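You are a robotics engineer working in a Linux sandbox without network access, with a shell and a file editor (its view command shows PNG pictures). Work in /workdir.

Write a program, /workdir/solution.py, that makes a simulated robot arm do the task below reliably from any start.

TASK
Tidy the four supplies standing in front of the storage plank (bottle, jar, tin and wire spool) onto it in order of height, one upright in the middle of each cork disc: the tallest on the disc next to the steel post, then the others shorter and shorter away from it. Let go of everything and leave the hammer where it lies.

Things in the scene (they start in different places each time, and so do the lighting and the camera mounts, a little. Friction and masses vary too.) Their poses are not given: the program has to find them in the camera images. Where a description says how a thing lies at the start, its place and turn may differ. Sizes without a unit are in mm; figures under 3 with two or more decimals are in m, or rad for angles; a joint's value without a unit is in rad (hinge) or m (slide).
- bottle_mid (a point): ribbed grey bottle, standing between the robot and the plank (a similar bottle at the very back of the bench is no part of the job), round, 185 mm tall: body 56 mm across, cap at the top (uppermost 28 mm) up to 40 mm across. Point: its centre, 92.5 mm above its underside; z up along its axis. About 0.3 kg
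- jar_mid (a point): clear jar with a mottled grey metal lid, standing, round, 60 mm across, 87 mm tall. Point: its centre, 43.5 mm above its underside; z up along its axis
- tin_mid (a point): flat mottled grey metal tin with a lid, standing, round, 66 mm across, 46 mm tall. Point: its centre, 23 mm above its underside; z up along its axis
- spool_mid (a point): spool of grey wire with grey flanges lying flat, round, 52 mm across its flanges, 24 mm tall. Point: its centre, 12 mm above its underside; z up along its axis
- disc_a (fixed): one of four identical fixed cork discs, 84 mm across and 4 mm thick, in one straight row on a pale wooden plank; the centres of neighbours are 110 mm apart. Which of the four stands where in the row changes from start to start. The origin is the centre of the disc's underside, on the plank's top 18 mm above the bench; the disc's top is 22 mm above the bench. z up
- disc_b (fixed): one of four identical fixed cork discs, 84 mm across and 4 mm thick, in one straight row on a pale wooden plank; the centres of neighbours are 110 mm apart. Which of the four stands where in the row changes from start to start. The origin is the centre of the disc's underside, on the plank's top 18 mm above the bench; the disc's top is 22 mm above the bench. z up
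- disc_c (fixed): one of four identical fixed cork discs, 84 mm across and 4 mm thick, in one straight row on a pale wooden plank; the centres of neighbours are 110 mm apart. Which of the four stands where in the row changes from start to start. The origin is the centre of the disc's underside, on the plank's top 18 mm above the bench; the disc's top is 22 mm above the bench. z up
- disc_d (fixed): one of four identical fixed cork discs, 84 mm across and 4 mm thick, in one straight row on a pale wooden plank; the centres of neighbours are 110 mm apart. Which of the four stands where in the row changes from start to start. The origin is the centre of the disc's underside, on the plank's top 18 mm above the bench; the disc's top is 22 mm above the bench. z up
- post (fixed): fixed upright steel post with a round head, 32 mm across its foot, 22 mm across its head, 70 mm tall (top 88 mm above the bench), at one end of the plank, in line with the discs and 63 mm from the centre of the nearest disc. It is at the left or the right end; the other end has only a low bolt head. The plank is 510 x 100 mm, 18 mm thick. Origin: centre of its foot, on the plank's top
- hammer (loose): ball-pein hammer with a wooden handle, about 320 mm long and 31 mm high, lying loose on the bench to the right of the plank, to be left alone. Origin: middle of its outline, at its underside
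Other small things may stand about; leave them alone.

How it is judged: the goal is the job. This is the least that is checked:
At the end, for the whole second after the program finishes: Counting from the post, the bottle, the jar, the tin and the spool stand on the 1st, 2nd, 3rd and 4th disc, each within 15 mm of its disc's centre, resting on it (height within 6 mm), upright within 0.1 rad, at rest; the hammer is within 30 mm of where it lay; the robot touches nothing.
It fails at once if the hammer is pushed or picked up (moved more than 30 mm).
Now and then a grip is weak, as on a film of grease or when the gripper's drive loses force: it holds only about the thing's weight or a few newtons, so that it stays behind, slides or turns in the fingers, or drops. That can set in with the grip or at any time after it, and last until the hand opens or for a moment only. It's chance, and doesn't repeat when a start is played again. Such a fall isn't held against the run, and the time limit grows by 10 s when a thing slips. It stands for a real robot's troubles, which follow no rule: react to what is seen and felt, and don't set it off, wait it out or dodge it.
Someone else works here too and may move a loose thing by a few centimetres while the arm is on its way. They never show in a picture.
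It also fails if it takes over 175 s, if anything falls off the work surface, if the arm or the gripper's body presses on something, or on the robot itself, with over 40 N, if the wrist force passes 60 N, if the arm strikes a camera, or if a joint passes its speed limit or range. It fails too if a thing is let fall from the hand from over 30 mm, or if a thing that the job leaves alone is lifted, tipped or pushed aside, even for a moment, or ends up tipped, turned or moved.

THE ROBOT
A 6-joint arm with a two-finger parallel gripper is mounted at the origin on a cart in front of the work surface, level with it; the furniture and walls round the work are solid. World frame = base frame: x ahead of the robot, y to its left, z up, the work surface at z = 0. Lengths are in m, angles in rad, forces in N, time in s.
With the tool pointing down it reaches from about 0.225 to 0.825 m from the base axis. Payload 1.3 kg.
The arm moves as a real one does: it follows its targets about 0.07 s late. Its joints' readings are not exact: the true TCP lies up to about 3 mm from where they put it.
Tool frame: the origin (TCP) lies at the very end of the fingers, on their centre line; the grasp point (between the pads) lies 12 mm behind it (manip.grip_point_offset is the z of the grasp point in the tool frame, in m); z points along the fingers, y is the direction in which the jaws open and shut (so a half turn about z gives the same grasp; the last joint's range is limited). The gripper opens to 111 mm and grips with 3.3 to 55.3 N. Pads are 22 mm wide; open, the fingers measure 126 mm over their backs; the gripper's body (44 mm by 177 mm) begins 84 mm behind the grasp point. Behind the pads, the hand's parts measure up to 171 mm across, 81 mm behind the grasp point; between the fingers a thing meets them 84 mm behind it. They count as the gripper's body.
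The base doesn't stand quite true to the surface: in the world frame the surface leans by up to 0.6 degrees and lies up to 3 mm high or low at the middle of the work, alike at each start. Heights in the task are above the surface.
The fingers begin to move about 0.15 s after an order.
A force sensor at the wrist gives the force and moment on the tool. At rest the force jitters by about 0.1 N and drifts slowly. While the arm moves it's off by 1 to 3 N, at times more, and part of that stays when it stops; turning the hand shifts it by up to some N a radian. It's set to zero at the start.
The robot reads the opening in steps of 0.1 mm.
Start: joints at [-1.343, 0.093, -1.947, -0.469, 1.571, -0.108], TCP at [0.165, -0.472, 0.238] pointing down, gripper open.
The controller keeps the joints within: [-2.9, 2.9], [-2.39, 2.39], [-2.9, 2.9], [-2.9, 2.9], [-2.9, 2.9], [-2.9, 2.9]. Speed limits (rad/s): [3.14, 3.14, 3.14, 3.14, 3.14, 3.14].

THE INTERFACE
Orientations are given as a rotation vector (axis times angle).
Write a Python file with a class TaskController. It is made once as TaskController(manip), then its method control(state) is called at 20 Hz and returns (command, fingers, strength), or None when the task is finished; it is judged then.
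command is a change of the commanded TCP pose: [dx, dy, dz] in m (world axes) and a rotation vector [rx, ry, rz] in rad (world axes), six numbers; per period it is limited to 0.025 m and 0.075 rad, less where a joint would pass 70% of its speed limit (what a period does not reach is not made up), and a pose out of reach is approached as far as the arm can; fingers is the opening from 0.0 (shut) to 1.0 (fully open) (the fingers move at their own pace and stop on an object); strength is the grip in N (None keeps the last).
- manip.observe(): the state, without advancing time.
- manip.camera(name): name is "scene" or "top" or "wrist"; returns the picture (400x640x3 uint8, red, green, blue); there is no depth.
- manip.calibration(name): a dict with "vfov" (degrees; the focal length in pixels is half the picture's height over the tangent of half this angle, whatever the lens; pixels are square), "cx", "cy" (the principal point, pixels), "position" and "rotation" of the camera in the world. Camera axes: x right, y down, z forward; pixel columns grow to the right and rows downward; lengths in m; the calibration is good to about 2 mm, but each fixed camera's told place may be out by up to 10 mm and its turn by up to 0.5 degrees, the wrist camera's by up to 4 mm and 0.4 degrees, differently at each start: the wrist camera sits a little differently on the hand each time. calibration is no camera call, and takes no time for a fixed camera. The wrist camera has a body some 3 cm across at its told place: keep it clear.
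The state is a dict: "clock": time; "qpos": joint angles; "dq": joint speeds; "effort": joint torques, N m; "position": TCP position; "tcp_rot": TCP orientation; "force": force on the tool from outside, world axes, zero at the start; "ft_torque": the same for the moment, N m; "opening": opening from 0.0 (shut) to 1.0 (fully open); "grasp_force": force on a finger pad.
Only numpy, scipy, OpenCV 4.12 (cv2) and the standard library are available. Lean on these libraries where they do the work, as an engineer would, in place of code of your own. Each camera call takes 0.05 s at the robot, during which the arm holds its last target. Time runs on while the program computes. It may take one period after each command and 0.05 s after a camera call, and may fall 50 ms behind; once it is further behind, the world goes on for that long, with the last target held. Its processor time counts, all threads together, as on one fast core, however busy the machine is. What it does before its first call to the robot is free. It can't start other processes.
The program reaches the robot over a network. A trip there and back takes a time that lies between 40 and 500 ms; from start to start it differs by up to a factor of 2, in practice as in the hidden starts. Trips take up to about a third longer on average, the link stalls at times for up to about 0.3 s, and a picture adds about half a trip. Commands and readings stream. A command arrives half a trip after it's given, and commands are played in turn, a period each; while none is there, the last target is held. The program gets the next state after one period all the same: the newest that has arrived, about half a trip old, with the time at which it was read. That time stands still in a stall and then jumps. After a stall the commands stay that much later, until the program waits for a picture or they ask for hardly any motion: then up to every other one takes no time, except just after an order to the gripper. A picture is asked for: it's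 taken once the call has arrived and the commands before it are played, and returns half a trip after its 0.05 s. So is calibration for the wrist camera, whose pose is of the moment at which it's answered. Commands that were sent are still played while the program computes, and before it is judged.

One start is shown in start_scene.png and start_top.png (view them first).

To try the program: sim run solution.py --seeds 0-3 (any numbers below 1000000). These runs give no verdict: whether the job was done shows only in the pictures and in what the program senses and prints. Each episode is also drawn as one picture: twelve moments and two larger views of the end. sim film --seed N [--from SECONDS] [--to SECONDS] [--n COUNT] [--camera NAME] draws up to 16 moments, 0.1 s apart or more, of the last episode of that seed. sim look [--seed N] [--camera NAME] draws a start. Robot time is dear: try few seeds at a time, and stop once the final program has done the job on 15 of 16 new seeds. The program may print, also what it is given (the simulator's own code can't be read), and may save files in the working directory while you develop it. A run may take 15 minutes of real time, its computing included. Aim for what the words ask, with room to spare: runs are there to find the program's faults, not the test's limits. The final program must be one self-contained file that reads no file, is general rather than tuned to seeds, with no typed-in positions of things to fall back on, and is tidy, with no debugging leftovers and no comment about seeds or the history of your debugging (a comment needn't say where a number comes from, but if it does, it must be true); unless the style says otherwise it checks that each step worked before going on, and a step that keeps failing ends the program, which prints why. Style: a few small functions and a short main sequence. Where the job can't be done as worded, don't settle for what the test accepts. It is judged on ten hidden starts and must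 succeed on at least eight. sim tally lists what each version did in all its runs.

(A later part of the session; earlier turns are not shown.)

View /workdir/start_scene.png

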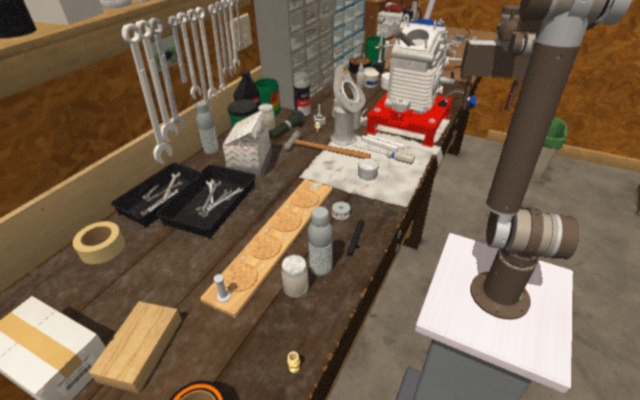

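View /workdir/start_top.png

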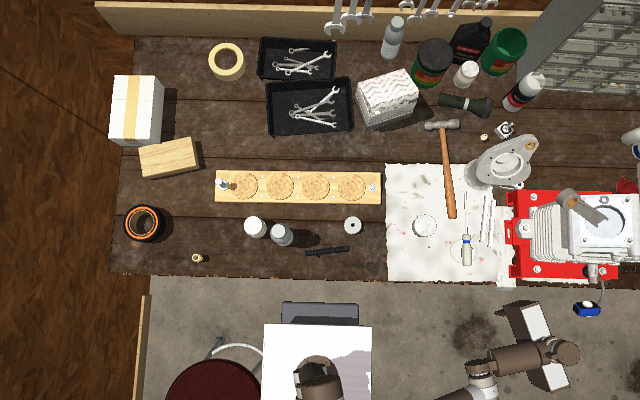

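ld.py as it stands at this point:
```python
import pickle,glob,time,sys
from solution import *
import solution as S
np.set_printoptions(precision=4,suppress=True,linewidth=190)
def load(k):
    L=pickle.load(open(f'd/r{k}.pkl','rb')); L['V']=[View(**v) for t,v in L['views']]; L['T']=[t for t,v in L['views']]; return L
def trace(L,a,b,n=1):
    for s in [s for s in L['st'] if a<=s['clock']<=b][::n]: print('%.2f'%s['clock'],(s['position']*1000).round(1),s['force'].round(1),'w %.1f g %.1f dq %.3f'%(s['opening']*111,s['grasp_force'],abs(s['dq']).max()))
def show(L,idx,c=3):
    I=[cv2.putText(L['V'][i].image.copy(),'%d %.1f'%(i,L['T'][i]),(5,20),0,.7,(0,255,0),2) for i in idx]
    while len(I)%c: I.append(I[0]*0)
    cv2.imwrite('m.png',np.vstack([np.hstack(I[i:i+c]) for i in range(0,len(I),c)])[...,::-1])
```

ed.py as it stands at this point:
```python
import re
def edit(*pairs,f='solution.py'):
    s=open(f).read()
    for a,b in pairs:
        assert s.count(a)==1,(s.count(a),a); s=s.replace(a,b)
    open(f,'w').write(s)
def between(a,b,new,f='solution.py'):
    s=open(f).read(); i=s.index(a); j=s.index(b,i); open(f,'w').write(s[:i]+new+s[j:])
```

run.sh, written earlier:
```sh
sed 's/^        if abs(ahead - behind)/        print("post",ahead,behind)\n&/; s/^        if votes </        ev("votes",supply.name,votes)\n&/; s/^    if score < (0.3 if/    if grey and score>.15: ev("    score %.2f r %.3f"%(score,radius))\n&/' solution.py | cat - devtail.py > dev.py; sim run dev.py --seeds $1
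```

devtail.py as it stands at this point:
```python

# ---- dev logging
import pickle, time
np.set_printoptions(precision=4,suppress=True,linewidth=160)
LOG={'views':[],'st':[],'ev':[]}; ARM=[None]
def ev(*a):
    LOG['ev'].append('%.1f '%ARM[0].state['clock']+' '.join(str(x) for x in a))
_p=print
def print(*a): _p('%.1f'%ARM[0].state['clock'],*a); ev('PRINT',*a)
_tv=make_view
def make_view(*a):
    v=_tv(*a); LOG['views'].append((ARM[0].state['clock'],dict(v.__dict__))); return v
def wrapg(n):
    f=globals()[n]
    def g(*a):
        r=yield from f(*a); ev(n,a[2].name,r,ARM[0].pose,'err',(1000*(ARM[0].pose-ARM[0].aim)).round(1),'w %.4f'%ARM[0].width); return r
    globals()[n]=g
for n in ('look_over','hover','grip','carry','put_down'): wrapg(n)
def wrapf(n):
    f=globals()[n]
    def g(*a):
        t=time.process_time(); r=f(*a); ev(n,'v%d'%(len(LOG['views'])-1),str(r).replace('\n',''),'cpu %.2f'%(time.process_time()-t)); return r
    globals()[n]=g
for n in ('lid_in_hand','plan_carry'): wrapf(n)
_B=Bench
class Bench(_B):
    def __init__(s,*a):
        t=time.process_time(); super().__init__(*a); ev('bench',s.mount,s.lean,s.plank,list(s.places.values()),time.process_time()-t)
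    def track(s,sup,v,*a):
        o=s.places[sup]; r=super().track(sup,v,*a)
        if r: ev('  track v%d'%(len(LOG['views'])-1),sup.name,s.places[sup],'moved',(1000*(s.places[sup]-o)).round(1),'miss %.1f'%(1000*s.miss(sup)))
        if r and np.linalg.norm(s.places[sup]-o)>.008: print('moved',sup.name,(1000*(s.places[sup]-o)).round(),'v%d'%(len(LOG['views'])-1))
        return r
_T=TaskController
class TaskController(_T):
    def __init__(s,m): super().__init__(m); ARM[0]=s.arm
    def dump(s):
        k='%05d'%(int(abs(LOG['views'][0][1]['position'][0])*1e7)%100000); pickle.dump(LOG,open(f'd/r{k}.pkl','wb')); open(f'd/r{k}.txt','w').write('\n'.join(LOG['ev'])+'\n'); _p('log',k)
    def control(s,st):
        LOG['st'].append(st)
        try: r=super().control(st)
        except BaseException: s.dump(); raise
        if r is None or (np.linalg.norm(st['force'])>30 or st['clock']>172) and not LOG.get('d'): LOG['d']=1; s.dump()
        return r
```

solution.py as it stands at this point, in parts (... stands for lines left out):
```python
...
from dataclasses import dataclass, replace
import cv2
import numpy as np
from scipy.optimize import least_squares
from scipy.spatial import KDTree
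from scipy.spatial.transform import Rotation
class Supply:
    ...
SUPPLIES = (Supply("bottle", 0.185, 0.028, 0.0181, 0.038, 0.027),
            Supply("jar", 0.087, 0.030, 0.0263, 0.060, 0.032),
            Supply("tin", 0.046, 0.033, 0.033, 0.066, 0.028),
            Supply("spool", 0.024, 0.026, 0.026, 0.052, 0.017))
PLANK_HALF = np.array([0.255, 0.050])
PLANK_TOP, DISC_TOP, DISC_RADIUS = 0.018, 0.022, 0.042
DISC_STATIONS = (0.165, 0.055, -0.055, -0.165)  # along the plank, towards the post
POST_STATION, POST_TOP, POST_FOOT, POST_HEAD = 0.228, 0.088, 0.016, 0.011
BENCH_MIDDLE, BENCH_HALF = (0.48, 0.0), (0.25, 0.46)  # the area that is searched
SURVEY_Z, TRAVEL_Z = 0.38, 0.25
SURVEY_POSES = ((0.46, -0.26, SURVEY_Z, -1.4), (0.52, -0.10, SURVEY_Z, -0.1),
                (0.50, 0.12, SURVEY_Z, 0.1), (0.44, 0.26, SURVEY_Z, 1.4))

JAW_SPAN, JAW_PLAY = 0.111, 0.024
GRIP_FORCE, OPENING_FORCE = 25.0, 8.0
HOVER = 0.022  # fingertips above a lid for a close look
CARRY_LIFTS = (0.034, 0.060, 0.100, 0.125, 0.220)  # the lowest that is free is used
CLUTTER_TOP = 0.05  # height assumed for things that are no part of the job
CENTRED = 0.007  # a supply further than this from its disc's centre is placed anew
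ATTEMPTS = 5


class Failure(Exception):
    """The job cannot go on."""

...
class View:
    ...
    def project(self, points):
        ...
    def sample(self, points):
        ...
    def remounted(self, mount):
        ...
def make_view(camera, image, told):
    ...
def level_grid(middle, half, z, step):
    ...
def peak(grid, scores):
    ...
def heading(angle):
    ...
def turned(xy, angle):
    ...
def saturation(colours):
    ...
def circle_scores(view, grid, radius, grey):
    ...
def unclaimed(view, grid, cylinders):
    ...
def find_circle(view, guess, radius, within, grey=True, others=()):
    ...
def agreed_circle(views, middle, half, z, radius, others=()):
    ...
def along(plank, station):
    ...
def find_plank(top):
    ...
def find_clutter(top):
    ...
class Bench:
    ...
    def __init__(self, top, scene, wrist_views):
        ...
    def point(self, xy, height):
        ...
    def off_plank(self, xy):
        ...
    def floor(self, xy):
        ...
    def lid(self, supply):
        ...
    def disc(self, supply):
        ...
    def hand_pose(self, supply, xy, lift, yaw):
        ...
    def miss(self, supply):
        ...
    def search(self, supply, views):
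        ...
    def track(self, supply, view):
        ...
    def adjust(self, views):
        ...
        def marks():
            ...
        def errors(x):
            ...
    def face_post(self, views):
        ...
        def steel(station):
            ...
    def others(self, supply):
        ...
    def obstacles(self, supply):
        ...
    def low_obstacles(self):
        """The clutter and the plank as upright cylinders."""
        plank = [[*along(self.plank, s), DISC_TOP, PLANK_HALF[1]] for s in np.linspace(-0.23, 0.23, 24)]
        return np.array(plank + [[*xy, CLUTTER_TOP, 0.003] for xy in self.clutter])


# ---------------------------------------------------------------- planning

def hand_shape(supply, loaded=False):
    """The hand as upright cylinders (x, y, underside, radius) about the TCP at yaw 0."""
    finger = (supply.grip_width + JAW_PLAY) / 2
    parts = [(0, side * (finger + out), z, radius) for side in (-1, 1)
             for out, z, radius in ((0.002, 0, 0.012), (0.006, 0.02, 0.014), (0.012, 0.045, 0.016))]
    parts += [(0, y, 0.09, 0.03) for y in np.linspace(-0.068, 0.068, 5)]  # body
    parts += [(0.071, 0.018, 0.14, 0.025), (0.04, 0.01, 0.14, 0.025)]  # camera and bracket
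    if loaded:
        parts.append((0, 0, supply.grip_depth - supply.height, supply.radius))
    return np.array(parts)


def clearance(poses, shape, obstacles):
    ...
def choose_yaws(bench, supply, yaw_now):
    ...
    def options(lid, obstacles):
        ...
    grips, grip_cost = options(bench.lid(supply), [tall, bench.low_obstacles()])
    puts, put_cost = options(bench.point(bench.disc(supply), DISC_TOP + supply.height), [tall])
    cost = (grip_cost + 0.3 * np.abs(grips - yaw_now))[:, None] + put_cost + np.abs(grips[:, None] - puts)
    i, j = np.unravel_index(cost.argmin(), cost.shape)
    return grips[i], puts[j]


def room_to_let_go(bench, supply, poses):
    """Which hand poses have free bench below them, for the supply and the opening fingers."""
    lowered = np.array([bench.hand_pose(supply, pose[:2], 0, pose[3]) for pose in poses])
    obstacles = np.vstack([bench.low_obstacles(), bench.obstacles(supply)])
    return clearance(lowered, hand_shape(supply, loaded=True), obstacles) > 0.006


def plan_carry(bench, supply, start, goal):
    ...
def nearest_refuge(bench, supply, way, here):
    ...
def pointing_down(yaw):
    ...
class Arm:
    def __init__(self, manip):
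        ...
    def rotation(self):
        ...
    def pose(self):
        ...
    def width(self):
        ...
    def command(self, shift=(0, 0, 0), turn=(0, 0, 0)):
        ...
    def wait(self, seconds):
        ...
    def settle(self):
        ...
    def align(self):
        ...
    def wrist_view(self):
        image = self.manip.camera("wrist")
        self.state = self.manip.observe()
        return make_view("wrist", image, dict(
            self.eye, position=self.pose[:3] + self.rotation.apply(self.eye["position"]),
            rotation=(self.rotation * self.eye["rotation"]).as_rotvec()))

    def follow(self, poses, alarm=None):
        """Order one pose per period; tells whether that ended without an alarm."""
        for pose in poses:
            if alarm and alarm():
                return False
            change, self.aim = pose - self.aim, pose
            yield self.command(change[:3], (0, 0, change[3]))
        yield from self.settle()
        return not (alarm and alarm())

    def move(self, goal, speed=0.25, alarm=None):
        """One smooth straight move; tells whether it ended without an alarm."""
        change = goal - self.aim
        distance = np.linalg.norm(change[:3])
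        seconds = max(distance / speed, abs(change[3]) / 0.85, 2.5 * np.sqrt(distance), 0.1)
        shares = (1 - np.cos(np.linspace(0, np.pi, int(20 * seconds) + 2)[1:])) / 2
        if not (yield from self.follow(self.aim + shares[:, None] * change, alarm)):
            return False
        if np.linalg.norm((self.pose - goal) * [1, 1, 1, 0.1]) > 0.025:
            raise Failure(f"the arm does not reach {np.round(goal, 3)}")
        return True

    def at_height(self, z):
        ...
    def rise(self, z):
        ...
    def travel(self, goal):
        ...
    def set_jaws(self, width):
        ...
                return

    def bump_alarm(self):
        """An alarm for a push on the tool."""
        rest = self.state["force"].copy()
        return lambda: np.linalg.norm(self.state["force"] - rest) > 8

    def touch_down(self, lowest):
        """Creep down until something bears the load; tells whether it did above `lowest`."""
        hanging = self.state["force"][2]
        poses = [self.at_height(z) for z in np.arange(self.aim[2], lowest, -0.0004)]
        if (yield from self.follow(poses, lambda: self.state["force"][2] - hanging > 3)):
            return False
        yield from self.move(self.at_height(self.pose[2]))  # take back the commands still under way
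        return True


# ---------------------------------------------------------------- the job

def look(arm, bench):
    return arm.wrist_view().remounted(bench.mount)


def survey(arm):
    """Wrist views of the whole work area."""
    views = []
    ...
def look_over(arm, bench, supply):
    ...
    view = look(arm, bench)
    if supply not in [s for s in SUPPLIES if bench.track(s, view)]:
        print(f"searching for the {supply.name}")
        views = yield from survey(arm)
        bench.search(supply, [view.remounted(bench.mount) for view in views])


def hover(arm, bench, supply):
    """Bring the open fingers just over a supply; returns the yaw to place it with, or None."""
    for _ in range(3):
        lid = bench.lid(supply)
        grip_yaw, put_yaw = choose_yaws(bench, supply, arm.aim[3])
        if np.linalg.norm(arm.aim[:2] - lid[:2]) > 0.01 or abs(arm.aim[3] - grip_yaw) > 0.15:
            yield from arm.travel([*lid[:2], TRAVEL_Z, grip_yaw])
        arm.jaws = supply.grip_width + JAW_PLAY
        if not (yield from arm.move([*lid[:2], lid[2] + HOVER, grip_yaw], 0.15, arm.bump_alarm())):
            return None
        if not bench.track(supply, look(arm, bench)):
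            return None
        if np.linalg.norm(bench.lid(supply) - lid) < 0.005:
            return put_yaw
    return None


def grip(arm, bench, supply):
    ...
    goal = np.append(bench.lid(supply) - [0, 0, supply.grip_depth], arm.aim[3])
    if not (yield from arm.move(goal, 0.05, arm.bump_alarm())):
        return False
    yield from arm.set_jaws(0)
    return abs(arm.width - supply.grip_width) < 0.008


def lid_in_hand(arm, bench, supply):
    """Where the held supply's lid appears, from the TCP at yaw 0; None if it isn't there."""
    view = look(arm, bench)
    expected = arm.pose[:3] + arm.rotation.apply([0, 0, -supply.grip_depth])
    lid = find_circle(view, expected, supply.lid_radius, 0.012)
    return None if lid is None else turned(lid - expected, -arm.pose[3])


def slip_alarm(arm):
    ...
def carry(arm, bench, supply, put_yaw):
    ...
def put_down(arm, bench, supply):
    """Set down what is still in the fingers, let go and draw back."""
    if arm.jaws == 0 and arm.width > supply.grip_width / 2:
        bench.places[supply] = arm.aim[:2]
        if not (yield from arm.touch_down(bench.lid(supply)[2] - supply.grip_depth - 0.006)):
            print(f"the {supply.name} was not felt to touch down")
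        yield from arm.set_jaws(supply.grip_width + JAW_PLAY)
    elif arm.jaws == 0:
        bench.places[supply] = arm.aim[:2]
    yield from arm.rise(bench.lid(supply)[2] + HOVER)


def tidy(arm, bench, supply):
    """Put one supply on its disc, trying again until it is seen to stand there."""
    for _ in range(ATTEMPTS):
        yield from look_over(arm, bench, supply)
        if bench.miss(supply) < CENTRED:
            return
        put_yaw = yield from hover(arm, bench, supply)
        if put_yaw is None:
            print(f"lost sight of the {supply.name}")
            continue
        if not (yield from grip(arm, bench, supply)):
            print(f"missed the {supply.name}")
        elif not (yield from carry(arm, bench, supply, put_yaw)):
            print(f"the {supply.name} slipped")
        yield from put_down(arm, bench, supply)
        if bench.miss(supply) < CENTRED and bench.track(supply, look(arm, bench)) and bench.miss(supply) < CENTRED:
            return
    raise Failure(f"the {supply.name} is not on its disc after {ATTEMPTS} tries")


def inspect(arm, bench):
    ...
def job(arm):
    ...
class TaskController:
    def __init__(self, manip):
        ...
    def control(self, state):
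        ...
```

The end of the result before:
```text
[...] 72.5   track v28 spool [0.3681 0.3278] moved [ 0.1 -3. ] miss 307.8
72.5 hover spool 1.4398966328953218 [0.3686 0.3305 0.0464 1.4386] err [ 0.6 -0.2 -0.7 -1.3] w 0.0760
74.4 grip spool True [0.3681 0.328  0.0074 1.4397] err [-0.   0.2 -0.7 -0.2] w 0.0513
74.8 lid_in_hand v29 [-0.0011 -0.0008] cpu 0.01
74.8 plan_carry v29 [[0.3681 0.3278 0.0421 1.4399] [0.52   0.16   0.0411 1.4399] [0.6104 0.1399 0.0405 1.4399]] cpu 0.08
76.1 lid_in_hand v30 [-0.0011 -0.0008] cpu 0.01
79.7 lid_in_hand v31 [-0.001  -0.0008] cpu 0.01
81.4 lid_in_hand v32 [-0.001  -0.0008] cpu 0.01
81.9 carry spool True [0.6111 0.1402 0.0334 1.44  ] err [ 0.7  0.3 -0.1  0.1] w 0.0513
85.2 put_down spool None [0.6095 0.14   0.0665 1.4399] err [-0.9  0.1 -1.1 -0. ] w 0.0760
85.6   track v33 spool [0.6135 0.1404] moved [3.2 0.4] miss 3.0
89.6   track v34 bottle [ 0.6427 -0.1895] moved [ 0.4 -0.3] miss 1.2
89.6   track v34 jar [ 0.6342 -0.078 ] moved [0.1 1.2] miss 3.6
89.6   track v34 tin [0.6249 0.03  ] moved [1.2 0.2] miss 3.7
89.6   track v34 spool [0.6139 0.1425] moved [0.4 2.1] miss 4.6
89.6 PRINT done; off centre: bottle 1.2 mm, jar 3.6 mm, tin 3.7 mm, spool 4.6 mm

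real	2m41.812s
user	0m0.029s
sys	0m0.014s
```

```bash
cd /workdir; awk '$1>15&&$1<25' d/r22554.txt;  awk '$1>54&&$1<72' d/r69981.txt; python3 - <<'E'
from ld import *
L=load('22554'); trace(L,16.5,20.5,2); print()
L=load('69981'); trace(L,57.5,63,2)
show(L,[22,23,24,25,26,len(L['V'])-1])
E
```

View /workdir/m.png

View /workdir/pics/film_13_2.png

```text
16.5     score 0.63 r 0.018
16.5   track v6 bottle [0.5678 0.3223] moved [-1.8 -1.6] miss 194.5
16.5 look_over bottle None [0.5698 0.3243 0.3141 1.4401] err [ 0.3  0.4 -0.9  0.2] w 0.1110
18.3     score 0.60 r 0.018
18.3   track v7 bottle [0.5668 0.3221] moved [-1.  -0.3] miss 194.5
18.3 hover bottle 1.4398966328953218 [0.5675 0.3232 0.207  1.4413] err [-0.3  0.9 -0.3  1.4] w 0.0620
19.2 grip bottle False [0.5743 0.322  0.1868 1.4395] err [ 7.5 -0.  27.4 -0.4] w 0.0620
19.2 PRINT missed the bottle
21.2 put_down bottle None [0.5641 0.3269 0.2067 1.4481] err [-2.7  4.8 -0.6  8.2] w 0.0620
23.7     score 0.58 r 0.018
23.7   track v8 bottle [0.5845 0.3132] moved [17.7 -8.8] miss 182.2
23.7 PRINT moved bottle [18. -9.] v8
23.7 look_over bottle None [0.5667 0.3222 0.3144 1.4398] err [-0.1  0.1 -0.6 -0. ] w 0.1110
55.4     score 0.56 r 0.033
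55.4   track v21 tin [ 0.4733 -0.2115] moved [-1.4 -1.1] miss 260.5
55.4     score 0.47 r 0.026
55.4   track v21 spool [ 0.4723 -0.0706] moved [0.2 0.1] miss 155.2
55.4 look_over tin None [ 0.4749 -0.2094  0.2509  2.0946] err [0.2 1.  0.9 0.3] w 0.1110
57.5     score 0.54 r 0.033
57.5   track v22 tin [ 0.4722 -0.212 ] moved [-1.1 -0.5] miss 261.5
57.5 hover tin 2.0943951023931953 [ 0.4734 -0.2112  0.0684  2.0948] err [ 0.1  0.4 -0.5  0.4] w 0.0900
59.5 grip tin True [ 0.4723 -0.2115  0.0185  2.0945] err [ 0.2  0.5 -0.5  0.1] w 0.0656
59.8     score 0.52 r 0.033
59.8 lid_in_hand v23 [0.0001 0.0006] cpu 0.01
59.8 plan_carry v23 [[ 0.4722 -0.212   0.053   2.0944] [ 0.5    -0.22    0.0529  2.0944] [ 0.6187  0.0052  0.0533  2.0944]] cpu 0.08
60.3     score 0.52 r 0.033
60.3 lid_in_hand v24 [0.0001 0.0006] cpu 0.01
60.7 carry tin False [ 0.4723 -0.2115  0.0185  2.095 ] err [ 0.2  0.5 -0.5  0.6] w 0.0658
60.7 PRINT the tin slipped
61.8 PRINT the tin was not felt to touch down
63.6 put_down tin None [ 0.47   -0.211   0.0656  2.0941] err [-2.2  1.  -3.3 -0.3] w 0.0900
65.9     score 0.57 r 0.033
65.9   track v25 tin [ 0.4727 -0.212 ] moved [ 0.5 -0. ] miss 261.2
65.9     score 0.46 r 0.026
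65.9   track v25 spool [ 0.4725 -0.0709] moved [ 0.2 -0.3] miss 155.0
65.9 look_over tin None [ 0.4719 -0.2118  0.2503  2.0942] err [-0.3  0.2  0.3 -0.2] w 0.1110
67.9     score 0.56 r 0.033
67.9   track v26 tin [ 0.4715 -0.2116] moved [-1.2  0.4] miss 261.5
67.9 hover tin 2.0943951023931953 [ 0.4726 -0.2121  0.0687  2.0942] err [-0.1 -0.1 -0.3 -0.2] w 0.0900
69.9 grip tin True [ 0.4717 -0.2109  0.0185  2.0949] err [ 0.2  0.7 -0.5  0.5] w 0.0656
70.3     score 0.53 r 0.033
70.3 lid_in_hand v27 [-0.0007  0.0006] cpu 0.01
70.3 plan_carry v27 [[ 0.4715 -0.2116  0.053   2.0944] [ 0.52   -0.18    0.053   2.0944] [ 0.6184  0.0059  0.0533  2.0944]] cpu 0.08
71.6     score 0.53 r 0.033
71.6 lid_in_hand v28 [-0.0007  0.0007] cpu 0.01
16.60 [569.8 324.3 314. ] [-0.2  0.2 -0.7] w 111.0 g 0.0 dq 0.001
16.69 [569.8 324.3 314.1] [-0.2  0.2 -0.6] w 111.0 g 0.0 dq 0.002
16.80 [569.8 324.3 314. ] [-0.2  0.2 -0.7] w 111.0 g 0.0 dq 0.005
16.90 [570.1 324.5 314.2] [-0.4  0.1 -0.4] w 111.0 g 0.0 dq 0.063
17.01 [571.7 325.2 313.4] [0.3 0.3 0.7] w 108.4 g 0.0 dq 0.275
17.10 [570.2 324.5 302.6] [-0.   1.1 -0.7] w 96.3 g 0.0 dq 0.385
17.21 [570.  324.5 285.8] [-0.8  0.8 -0.5] w 79.5 g 0.0 dq 0.501
17.31 [569.4 324.1 265.8] [-0.   0.4 -0.2] w 65.4 g 0.0 dq 0.535
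17.41 [569.  323.9 246.1] [-0.2  0.9 -0.7] w 62.5 g 0.0 dq 0.495
17.78 [567.9 323.4 208.9] [-0.4  0.3 -0.8] w 62.0 g 0.0 dq 0.023
18.32 [567.5 323.3 206.9] [-0.2  0.4 -0.4] w 62.0 g 0.0 dq 0.003
18.43 [567.5 323.2 206.8] [-0.1  0.4 -0.4] w 62.0 g 0.0 dq 0.003
18.52 [567.4 323.2 206.8] [-0.3  0.5 -0.6] w 62.0 g 0.0 dq 0.004
18.63 [567.4 323.2 206.7] [-0.1  0.5 -0.4] w 62.0 g 0.0 dq 0.008
18.73 [567.5 322.9 205.2] [ 0.1  0.5 -0.2] w 62.0 g 0.0 dq 0.073
18.83 [567.6 322.5 201. ] [ 0.2  0.4 -0.5] w 62.0 g 0.0 dq 0.133
18.93 [567.5 322.3 195. ] [-0.2  0.5 -0.4] w 62.0 g 0.0 dq 0.175
18.97 [567.5 322.3 192.7] [-0.1  0.6 -0.7] w 62.0 g 0.0 dq 0.183
18.97 [567.5 322.3 192.7] [-0.1  0.6 -0.7] w 62.0 g 0.0 dq 0.183
19.23 [576.  323.2 186.7] [ 0.2  0.7 11.2] w 62.0 g 6.0 dq 0.049
19.32 [576.3 323.  186.6] [-0.8  0.1 10.9] w 62.0 g 5.6 dq 0.150
19.43 [579.5 323.7 185.9] [-0.4  0.1 16.6] w 62.0 g 8.7 dq 0.184
19.53 [583.1 324.6 185.4] [ 0.6  0.3 18.3] w 62.0 g 9.3 dq 0.129
19.63 [585.3 323.7 185.1] [ 0.8  0.1 19.7] w 62.0 g 9.9 dq 0.033
19.73 [586.2 321.4 185. ] [ 1.   0.2 20. ] w 62.0 g 10.2 dq 0.176
20.22 [568.4 316.  200. ] [-0.   0.5 -0.5] w 62.0 g 0.0 dq 0.039
20.32 [569.2 315.  202.1] [ 0.1 -0.3 -0.7] w 62.0 g 0.0 dq 0.138
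20.42 [568.3 318.  203.7] [-0.4  0.2 -0.7] w 62.0 g 0.0 dq 0.048

57.51 [ 473.4 -211.2   68.4] [ 0.2 -0.1 -0.7] w 90.0 g 0.0 dq 0.005
57.59 [ 473.4 -211.3   68.4] [ 0.   0.1 -0.6] w 90.0 g 0.0 dq 0.003
57.70 [ 473.3 -211.3   68.4] [ 0.1 -0.1 -0.7] w 90.0 g 0.0 dq 0.008
57.81 [ 473.4 -211.4   68.3] [ 0.  -0.1 -0.3] w 90.0 g 0.0 dq 0.060
57.90 [ 473.3 -211.4   66. ] [ 0.  -0.1 -0.4] w 90.0 g 0.0 dq 0.105
58.00 [ 473.2 -211.3   61.3] [ 0.3 -0.1 -0.7] w 90.0 g 0.0 dq 0.168
58.10 [ 473.  -211.2   55. ] [-0.2 -0.  -0.9] w 90.0 g 0.0 dq 0.208
58.20 [ 472.8 -211.2   47.8] [-0.4  0.1 -0.4] w 90.0 g 0.0 dq 0.230
58.30 [ 472.5 -211.4   40.3] [ 0.1 -0.  -0.7] w 90.0 g 0.0 dq 0.232
58.39 [ 472.3 -211.6   33.6] [-0.3 -0.1 -0.7] w 90.0 g 0.0 dq 0.216
58.50 [ 472.1 -211.6   26.8] [ 0.  -0.1 -0.9] w 90.0 g 0.0 dq 0.174
58.83 [ 472.2 -211.7   18.5] [-0.3  0.1 -0.8] w 90.0 g 0.0 dq 0.008
58.92 [ 472.1 -211.7   18.4] [-0.4  0.  -0.7] w 90.0 g 0.0 dq 0.003
59.03 [ 472.2 -211.8   18.5] [-0.1 -0.1 -0.8] w 90.0 g 0.0 dq 0.003
59.35 [ 472.3 -211.4   18.5] [-0.1 -0.2 -1.2] w 65.6 g 25.0 dq 0.007
59.45 [ 472.3 -211.5   18.5] [-0.  -0.2 -0.8] w 65.6 g 25.0 dq 0.006
60.38 [ 472.3 -211.5   18.5] [-0.   0.2 -0.8] w 65.8 g 3.6 dq 0.003
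60.71 [ 472.3 -211.5   18.5] [ 0.   0.  -0.7] w 65.8 g 3.6 dq 0.003
60.81 [ 472.3 -211.5   18.5] [ 0.1  0.1 -0.8] w 65.8 g 3.6 dq 0.003
60.91 [ 472.3 -211.5   18.5] [ 0.1  0.2 -0.6] w 65.8 g 3.6 dq 0.004
61.00 [ 472.3 -211.5   18.5] [ 0.1  0.2 -0.8] w 65.8 g 3.6 dq 0.004
61.12 [ 472.3 -211.5   18.2] [ 0.2  0.1 -0.3] w 65.8 g 3.6 dq 0.029
61.21 [ 472.3 -211.5   17.4] [-0.2 -0.1 -0.4] w 65.8 g 3.6 dq 0.026
61.31 [ 472.4 -211.6   16.6] [ 0.1 -0.  -0.1] w 65.8 g 3.6 dq 0.028
61.41 [ 472.2 -211.4   15.5] [ 0.2  0.1 -0.3] w 65.8 g 3.6 dq 0.031
61.51 [ 472.2 -211.3   14.7] [ 0.3  0.  -0.2] w 65.8 g 3.6 dq 0.027
61.83 [ 472.2 -211.4   12.4] [ 0.1  0.2 -0.4] w 65.8 g 3.6 dq 0.002
61.92 [ 472.2 -211.4   12.4] [ 0.1  0.1 -0.3] w 65.8 g 3.6 dq 0.003
62.02 [ 472.2 -211.4   12.4] [ 0.2  0.2 -0.4] w 65.7 g 8.0 dq 0.002
62.34 [ 471.8 -211.8   12.3] [-0.1  0.1 -0.7] w 87.5 g 0.0 dq 0.004
62.44 [ 471.9 -211.8   12.3] [ 0.   0.2 -0.5] w 89.7 g 0.0 dq 0.003
62.55 [ 471.9 -211.9   12.3] [-0.  -0.  -0.6] w 90.0 g 0.0 dq 0.001
62.64 [ 471.8 -211.9   12.3] [-0.1  0.1 -0.5] w 90.0 g 0.0 dq 0.005
62.74 [ 471.8 -211.8   12.3] [-0.2  0.1 -0.7] w 90.0 g 0.0 dq 0.003
62.85 [ 471.8 -211.9   12.3] [-0.1  0.  -0.5] w 90.0 g 0.0 dq 0.002
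62.93 [ 471.9 -211.9   12.3] [-0.   0.1 -0.6] w 90.0 g 0.0 dq 0.004
```

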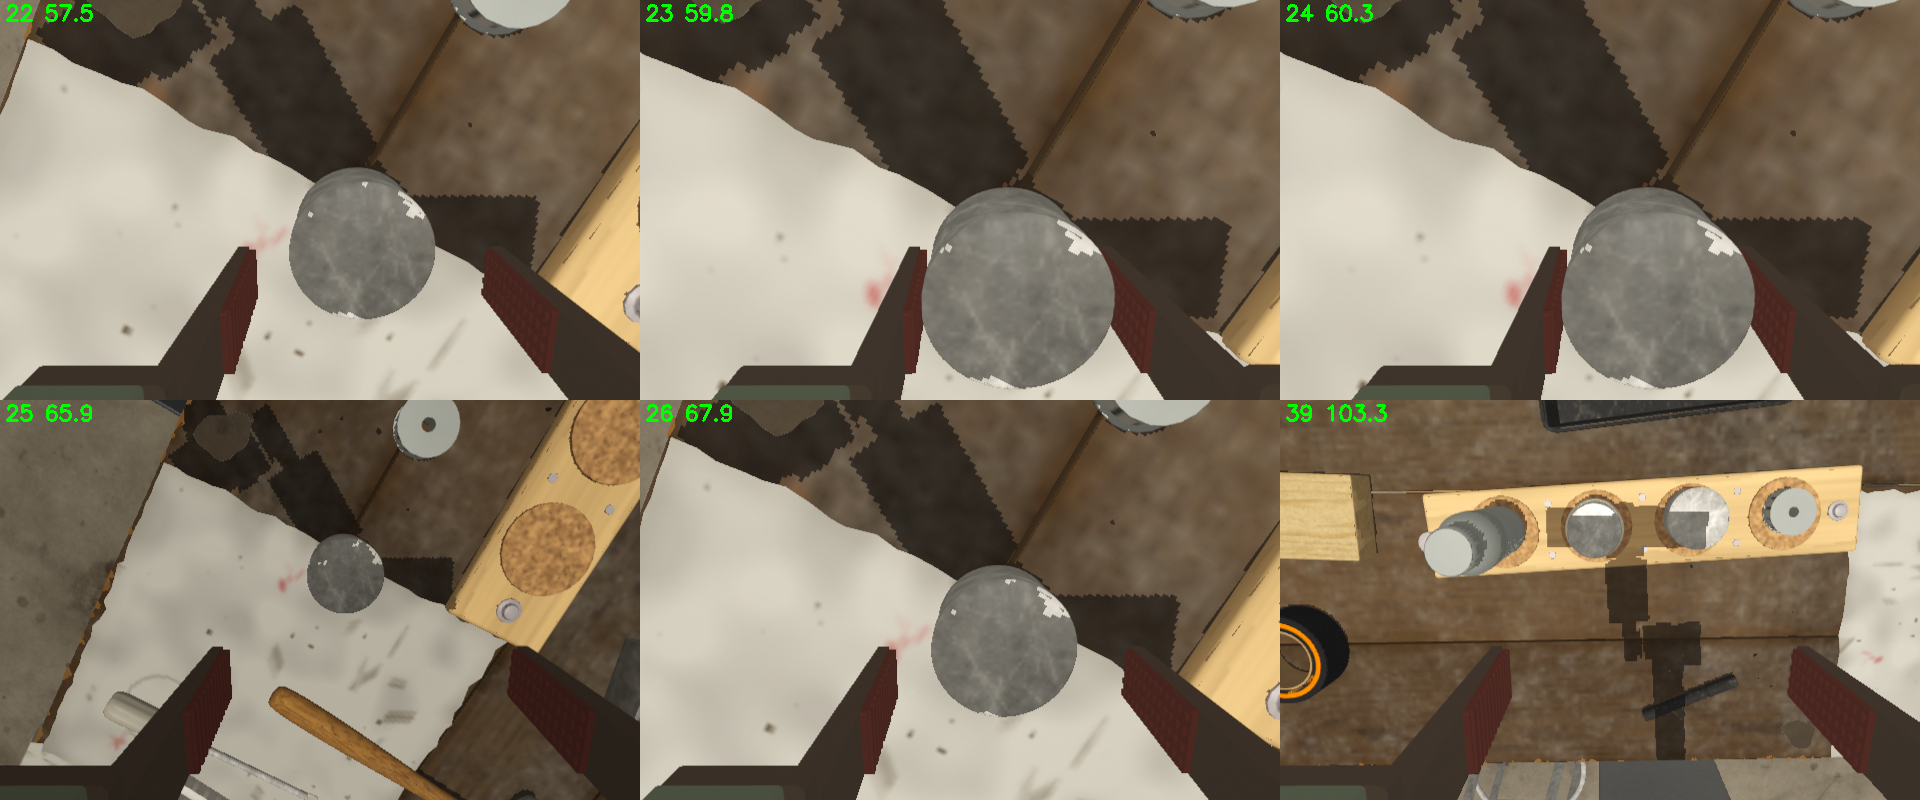

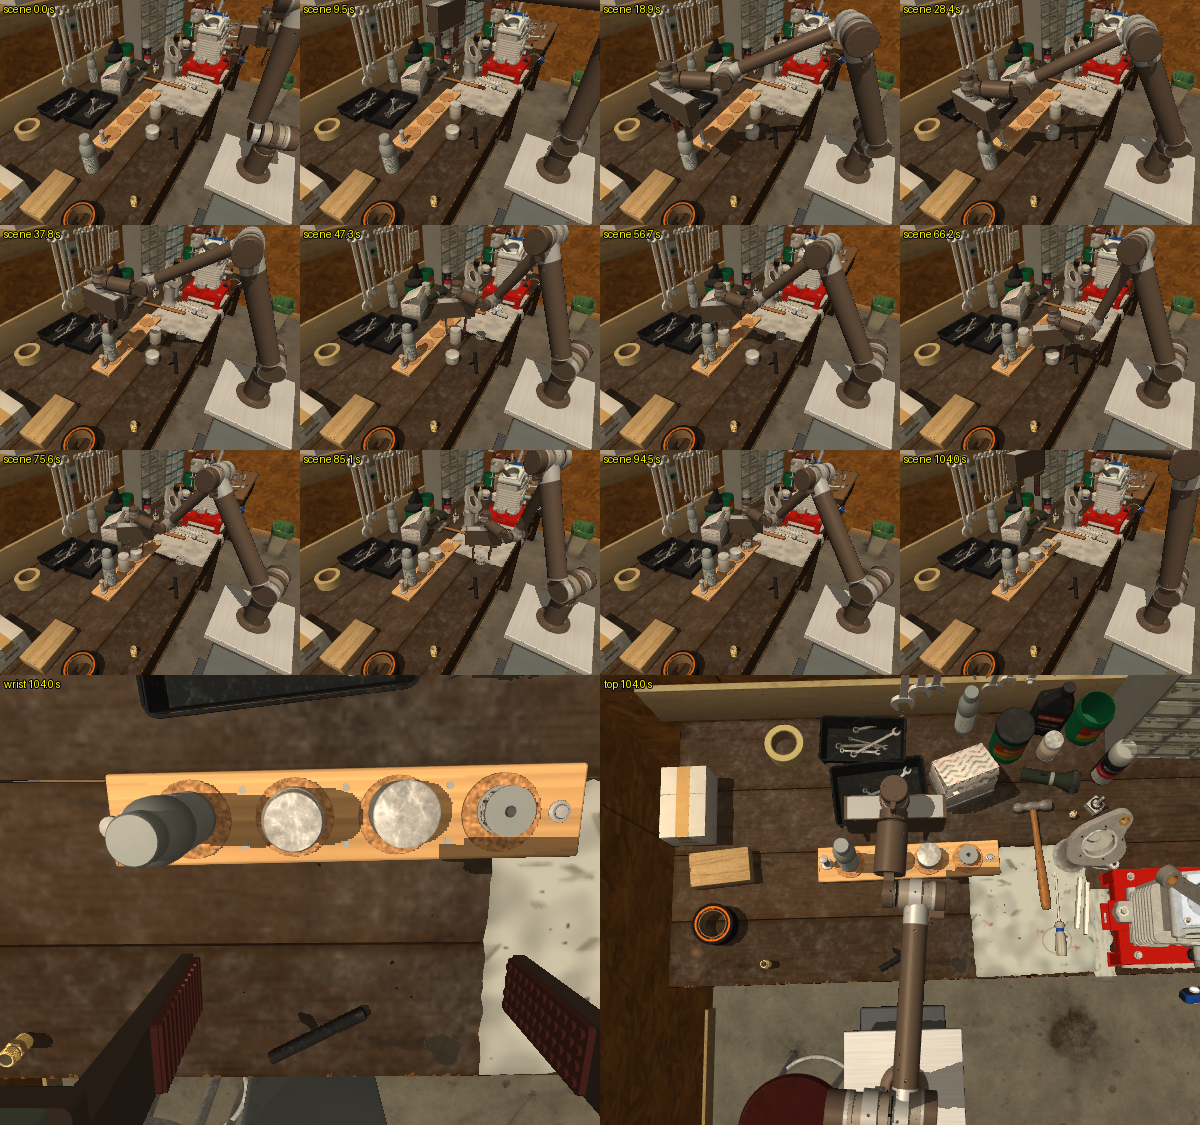

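```bash
cd /workdir; python3 - <<'E'
from ed import *
edit(("def hand_shape(supply, loaded=False):","def hand_shape(supply, play=JAW_PLAY, loaded=False):"),
("finger = (supply.grip_width + JAW_PLAY) / 2","finger = (supply.grip_width + play) / 2"),
("def room_to_let_go",'''def widest_opening(bench, supply, pose):
    """The widest opening that has room at a grip pose, should the supply be moved at the last moment."""
    obstacles = np.vstack([bench.low_obstacles(), bench.obstacles(supply)])
    plays = [play for play in np.linspace(JAW_PLAY, JAW_SPAN - supply.grip_width, 6)
             if clearance(pose, hand_shape(supply, play), obstacles) > 0.014]
    return supply.grip_width + max(plays, default=JAW_PLAY)


def room_to_let_go'''),
('''        for pose in poses:
            if alarm and alarm():
                return False
            change, self.aim = pose - self.aim, pose
            yield self.command(change[:3], (0, 0, change[3]))
        yield from self.settle()
        return not (alarm and alarm())
''','''        for pose in poses:
            if alarm():
                break
            change, self.aim = pose - self.aim, pose
            yield self.command(change[:3], (0, 0, change[3]))
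        else:
            yield from self.settle()
        if not alarm():
            return True
        if self.aim[2] < self.pose[2] - 0.001:  # take back any descent that is still under way
            periods = int((self.pose[2] - self.aim[2]) / 0.007) + 2
            yield from self.follow(np.linspace(self.aim, self.at_height(self.pose[2]), periods + 1)[1:])
        return False
'''),
("def follow(self, poses, alarm=None)","def follow(self, poses, alarm=lambda: False)"),
("speed=0.25, alarm=None)","speed=0.25, alarm=lambda: False)"),
('''        if (yield from self.follow(poses, lambda: self.state["force"][2] - hanging > 3)):
            return False
        yield from self.move(self.at_height(self.pose[2]))  # take back the commands still under way
        return True
''','''        return not (yield from self.follow(poses, lambda: self.state["force"][2] - hanging > 3))
'''),
("HOVER = 0.022","HOVER = 0.015"),
('''        put_yaw = yield from hover(arm, bench, supply)
        if put_yaw is None:
            print(f"lost sight of the {supply.name}")
            continue
        if not (yield from grip(arm, bench, supply)):''','''        put_yaw = yield from straddle(arm, bench, supply)
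        if put_yaw is None:
            print(f"could not get the fingers round the {supply.name}")
            continue
        yield from arm.set_jaws(0)
        if abs(arm.width - supply.grip_width) > 0.008:'''),
("CENTRED = 0.007","CENTRED = 0.008"))
between("def hover(","def lid_in_hand",'''def straddle(arm, bench, supply):
    """Lower the open fingers round a supply, looking on the way whether it is still there.

    Returns the yaw to place it with, or None if it is bumped or lost from sight.
    """
    for _ in range(3):
        grip_yaw, put_yaw = choose_yaws(bench, supply, arm.aim[3])
        pose = np.append(bench.lid(supply) - [0, 0, supply.grip_depth], grip_yaw)
        if np.linalg.norm(arm.aim[:2] - pose[:2]) > 0.01 or abs(arm.aim[3] - grip_yaw) > 0.15:
            yield from arm.travel([*pose[:2], TRAVEL_Z, grip_yaw])
        arm.jaws = widest_opening(bench, supply, pose)
        for height, speed in ((HOVER, 0.15), (-supply.grip_depth, 0.04)):
            lid = bench.lid(supply)
            calm = yield from arm.move([*lid[:2], lid[2] + height, grip_yaw], speed, arm.bump_alarm())
            if not calm or not bench.track(supply, look(arm, bench)):
                return None
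            if np.linalg.norm(bench.lid(supply) - lid) > 0.005:
                break
        else:
            return put_yaw
    return None


''')
edit(("'hover','grip',","'straddle',"),f='devtail.py')
E
cat > t4.py <<'E'
from ld import *
O=[]
for f in (sys.argv[1:] or [f[3:8] for f in sorted(glob.glob('d/r*.pkl'))]):
    L=load(f);V=L['V']; b=Bench(V[0],V[1],V[2:6])
    top=replace(V[0],position=V[0].position+[*(b.plank-find_plank(V[0]))[:2],0])
    g=level_grid(BENCH_MIDDLE,BENCH_HALF,.01,.001); im=top.sample(g).astype('u1')
    for p in b.clutter: cv2.circle(im,tuple(((p-g[0,0,:2])*1000).astype(int)),2,(0,255,0),-1)
    for s,p in b.places.items(): cv2.circle(im,tuple(((p-g[0,0,:2])*1000).astype(int)),int(s.radius*1000),(255,0,0),1)
    O.append(im.transpose(1,0,2)[::-1,::-1])
    v=V[-1].remounted(b.mount); o=[]
    for s in SUPPLIES: b.places[s]=b.disc(s)
    for s in SUPPLIES:
        b.track(s,v); d=find_circle(v,b.point(b.disc(s),DISC_TOP),DISC_RADIUS,.01,False)
        o.append(((1000*(b.places[s]-b.disc(s))).round(1),None if d is None else (1000*(d[:2]-b.disc(s))).round(1)))
    print(f,*['lid %s disc %s |'%x for x in o])
O=O[:8]; O+=[O[0]*0]*(len(O)%2)
cv2.imwrite('m.png',np.vstack([np.hstack(O[i:i+2]) for i in range(0,len(O),2)])[...,::-1])
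E
python3 t4.py
```

View /workdir/m.png

```text
22414 lid [ 4.2 -0.5] disc [ 0.4 -0. ] | lid [4.1 1.4] disc [-8.9  2.5] | lid [4.6 0.3] disc [-0.2  0.1] | lid [3.6 2.5] disc [-0.2  0.4] |
22554 lid [2.3 3.7] disc [-0.4  0.8] | lid [3.1 1.8] disc [-0.1  0.2] | lid [4.4 0.3] disc [ 0.2 -1. ] | lid [ 3.3 -0.5] disc [ 0.3 -0.6] |
69981 lid [2.6 2.8] disc [-0.4  0.9] | lid [2.4 1.6] disc [-0.2  0.7] | lid [4.7 1. ] disc [ 0.2 -0.3] | lid [3.9 0.5] disc [0.1 0.7] |
74663 lid [1.1 0.4] disc [ 0.4 -0.9] | lid [2.8 2.3] disc [-0.  -0.2] | lid [3.6 0.7] disc [-0.7 -0.3] | lid [2.8 3.7] disc [-0.8 -0.1] |
```

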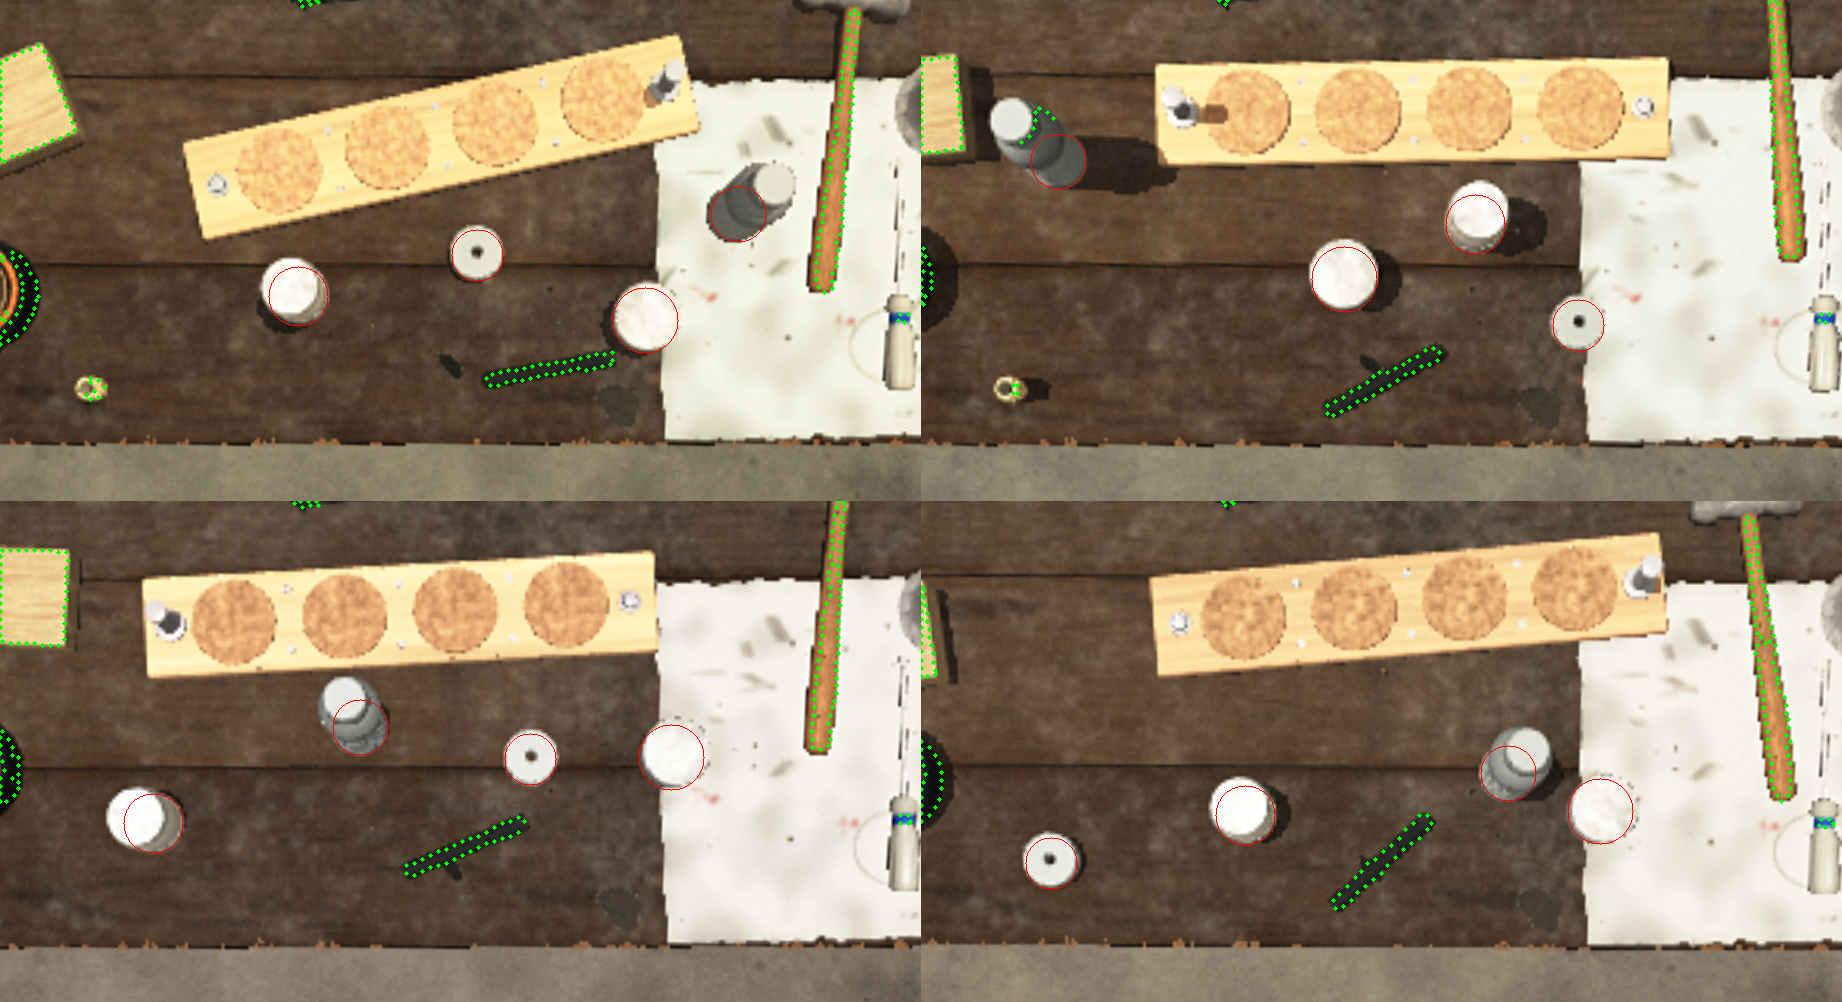

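```bash
cd /workdir; python3 - <<'E'
from ld import *
L=load('74663'); trace(L,62,66.3,2)
E
grep -v score d/r22414.txt | grep -A3 "^[0-9.]* carry"
```

```text
62.12 [620.6  30.1  50.3] [-0.5 -1.  -2. ] w 65.6 g 25.0 dq 0.003
62.22 [620.7  30.   50.3] [-0.6 -0.9 -2. ] w 65.6 g 25.0 dq 0.002
62.33 [620.7  30.   50.3] [-0.6 -1.  -2.1] w 65.6 g 25.0 dq 0.003
62.63 [621.9  29.9  44.5] [-0.7 -1.  -1.9] w 65.6 g 25.0 dq 0.023
62.73 [622.2  29.9  44.8] [-0.6 -1.1 -1.8] w 65.6 g 25.0 dq 0.003
62.83 [622.3  29.9  44.8] [-0.6 -1.1 -1.9] w 65.6 g 25.0 dq 0.008
62.93 [622.3  29.9  44.8] [-0.7 -1.  -1.9] w 65.6 g 25.0 dq 0.004
63.03 [622.5  29.8  44.9] [-1.  -1.1 -1.6] w 65.6 g 25.0 dq 0.035
63.13 [622.2  29.9  43.8] [-0.5 -0.8 -1.6] w 65.6 g 25.0 dq 0.024
63.23 [621.4  29.9  42.2] [-0.6 -1.  -2. ] w 65.6 g 25.0 dq 0.027
63.33 [621.3  29.9  41.3] [-0.5 -1.1 -1.9] w 65.6 g 25.0 dq 0.022
63.43 [621.1  29.9  40.3] [-0.6 -0.9 -1.7] w 65.6 g 25.0 dq 0.021
63.53 [621.   29.9  39.5] [-0.6 -1.  -1.7] w 65.6 g 25.0 dq 0.019
63.62 [621.4  29.9  39.3] [-1.  -1.2  0.2] w 65.6 g 25.0 dq 0.049
63.73 [621.9  30.   39.3] [-1.7 -1.   2. ] w 65.6 g 25.0 dq 0.018
63.83 [622.4  30.   39.3] [-2.6 -0.8  4.5] w 65.6 g 25.0 dq 0.023
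64.15 [623.2  30.   39.3] [-2.6 -0.9  7.5] w 65.6 g 25.0 dq 0.003
64.25 [623.2  30.   39.3] [-2.2 -0.9  7.3] w 65.6 g 25.0 dq 0.002
64.35 [623.2  30.   39.3] [-2.3 -0.9  7.3] w 65.6 g 25.0 dq 0.002
64.45 [623.2  30.   39.3] [-1.3 -1.   6.4] w 65.7 g 8.0 dq 0.019
64.75 [619.6  29.8  35.6] [-0.8 -0.8 -1.3] w 88.9 g 0.0 dq 0.032
64.85 [620.3  29.8  36.6] [-0.3 -0.9 -0. ] w 89.9 g 0.0 dq 0.016
64.95 [619.8  29.8  36.1] [-0.5 -0.8 -0.4] w 90.0 g 0.0 dq 0.027
65.05 [619.6  29.9  35.7] [-0.8 -1.  -1.1] w 90.0 g 0.0 dq 0.015
65.15 [620.   29.9  36.3] [-0.4 -1.2 -0.3] w 90.0 g 0.0 dq 0.010
65.25 [619.7  29.9  35.9] [-0.6 -1.2 -0.8] w 90.0 g 0.0 dq 0.013
65.35 [619.7  30.   36.4] [-0.4 -1.  -0.7] w 90.0 g 0.0 dq 0.030
65.45 [619.   29.9  38.6] [-0.3 -1.  -1.4] w 90.0 g 0.0 dq 0.136
65.55 [617.4  30.   46.1] [-0.2 -1.5 -0.5] w 90.0 g 0.0 dq 0.266
65.57 [617.1  30.   47.7] [-0.8 -1.2 -0.7] w 90.0 g 0.0 dq 0.283
66.10 [621.6  29.9  89.6] [-0.1 -1.   0.1] w 90.0 g 0.0 dq 0.051
66.20 [620.6  30.   88.7] [-0.9 -1.1 -1.3] w 90.0 g 0.0 dq 0.009
24.9 carry bottle True [ 0.6293 -0.1417  0.1858  1.4401] err [ 1.  -0.4  0.6  0.2] w 0.0363
28.2 put_down bottle None [ 0.6282 -0.141   0.2274  1.4403] err [-0.2  0.3 -1.9  0.4] w 0.0620
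28.5   track v12 bottle [ 0.6292 -0.1421] moved [ 0.9 -0.8] miss 1.6
31.3   track v13 jar [0.4343 0.1619] moved [-0.4 -0.5] miss 259.5
--
41.9 carry jar True [ 0.606  -0.0325  0.0823  1.4417] err [1.  1.3 0.1 1.8] w 0.0578
45.1 put_down jar None [ 0.6034 -0.0335  0.1286  1.4398] err [-1.6  0.3 -2.6 -0.1] w 0.0840
45.4   track v19 jar [ 0.6065 -0.0336] moved [1.5 0.2] miss 2.8
48.9   track v20 tin [ 0.4095 -0.1844] moved [-0.6  0.5] miss 308.7
--
60.9 carry tin True [0.5824 0.0739 0.0454 1.8329] err [1.4 0.2 0.2 0.3] w 0.0656
63.9 put_down tin None [0.5795 0.0739 0.0881 1.833 ] err [-1.5  0.1 -2.   0.4] w 0.0900
64.2   track v26 tin [0.5826 0.0732] moved [ 1.6 -0.6] miss 2.5
67.7   track v27 jar [ 0.6086 -0.0337] moved [ 2.1 -0.1] miss 4.8
--
77.9 carry spool True [0.5584 0.1814 0.0343 0.9173] err [0.9 1.1 0.1 1. ] w 0.0513
80.9 put_down spool None [0.5562 0.1803 0.0668 0.9168] err [-1.2 -0.  -1.4  0.5] w 0.0760
81.2   track v33 spool [0.5587 0.182 ] moved [1.2 1.7] miss 2.9
84.5   track v34 bottle [ 0.6318 -0.1425] moved [ 2.5 -0.4] miss 4.2
```

```bash
cd /workdir; python3 - <<'E'
from ed import *
between("    def touch_down","\n\n# ---------------------------------------------------------------- the job",'''    def touch_down(self, z):
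        """Creep down, most gently near height z, until something bears the load; tells whether it did."""
        hanging = self.state["force"][2]
        for lowest, step, force in ((z + 0.005, 0.0005, 3.5), (z - 0.005, 0.0002, 1.8)):
            poses = [self.at_height(height) for height in np.arange(self.aim[2] - step, lowest, -step)]
            if poses and not (yield from self.follow(poses, lambda: self.state["force"][2] - hanging > force)):
                return True
        return False
''')
edit((" - supply.grip_depth - 0.006))"," - supply.grip_depth))"))
E
mv d/r* old; time sh run.sh 2,4-9 || sh run.sh 4-9
```

```text
seed 2: ran (105.82 s, 2.0 s of it while the program computed)
  peaks (forces smoothed over 0.04 s; joint_speed as a share of its limit): {'wrist_N': 16.69, 'joint_speed': 0.49}; upsets: ['bottle was moved 19 mm at 17.8 s']
  printed:
    13.2 post 0.95 0.225
    18.3 moved bottle [16. -9.] v7
    104.3 done; off centre: bottle 3.3 mm, jar 2.2 mm, tin 3.5 mm, spool 2.5 mm
    log 22554
seed 4: ran (95.57 s, 1.99 s of it while the program computed)
  peaks (forces smoothed over 0.04 s; joint_speed as a share of its limit): {'wrist_N': 11.72, 'joint_speed': 0.49}
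  printed:
    11.5 post 0.1 0.875
    94.1 done; off centre: bottle 1.1 mm, jar 2.8 mm, tin 3.7 mm, spool 3.5 mm
    log 52153
seed 5: ran (109.76 s, 2.02 s of it while the program computed)
  peaks (forces smoothed over 0.04 s; joint_speed as a share of its limit): {'wrist_N': 5.31, 'joint_speed': 0.33}
  printed:
    12.8 post 0.175 1.0
    82.4 the spool slipped
    108.2 done; off centre: bottle 4.1 mm, jar 2.7 mm, tin 2.9 mm, spool 3.8 mm
    log 11119
seed 6: ran (107.62 s, 2.12 s of it while the program computed)
  peaks (forces smoothed over 0.04 s; joint_speed as a share of its limit): {'wrist_N': 5.89, 'joint_speed': 0.5}
  printed:
    13.1 post 1.0 0.275
    56.9 moved jar [-24.  15.] v22
    106.1 moved jar [ 24. -17.] v38
    106.1 done; off centre: bottle 1.8 mm, jar 1.9 mm, tin 3.3 mm, spool 2.2 mm
    log 71494
seed 7: ran (98.74 s, 2.07 s of it while the program computed)
  peaks (forces smoothed over 0.04 s; joint_speed as a share of its limit): {'wrist_N': 5.73, 'joint_speed': 0.42}
  printed:
    13.6 post 0.25 1.0
    97.2 done; off centre: bottle 1.7 mm, jar 2.4 mm, tin 3.7 mm, spool 4.0 mm
    log 25400
seed 8: ran (112.46 s, 2.03 s of it while the program computed)
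  peaks (forces smoothed over 0.04 s; joint_speed as a share of its limit): {'wrist_N': 6.13, 'joint_speed': 0.49}; upsets: ['bottle was moved 16 mm at 19.6 s']
  printed:
    12.7 post 1.0 0.025
    20.9 moved bottle [ 9. 13.] v8
    111.0 done; off centre: bottle 4.4 mm, jar 5.9 mm, tin 5.3 mm, spool 4.5 mm
    log 98654
seed 9: ran (103.02 s, 2.08 s of it while the program computed)
  peaks (forces smoothed over 0.04 s; joint_speed as a share of its limit): {'wrist_N': 5.02, 'joint_speed': 0.55}; upsets: ['bottle was moved 22 mm at 17.7 s']
  printed:
    12.0 post 0.775 0.05
    19.0 moved bottle [-20. -11.] v8
    79.3 moved bottle [-44.  10.] v32
    101.5 moved bottle [43. -5.] v40
    101.5 done; off centre: bottle 5.8 mm, jar 2.4 mm, tin 2.6 mm, spool 4.6 mm
    log 12441
seed 2 drawn, picture: /workdir/pics/film_20_2.png
seed 4 drawn, picture: /workdir/pics/film_20_4.png
seed 5 drawn, picture: /workdir/pics/film_20_5.png
seed 6 drawn, picture: /workdir/pics/film_20_6.png
seed 7 drawn, picture: /workdir/pics/film_20_7.png
seed 8 drawn, picture: /workdir/pics/film_20_8.png
seed 9 drawn, picture: /workdir/pics/film_20_9.png
7 run

real	5m31.084s
user	0m0.020s
sys	0m0.019s
```

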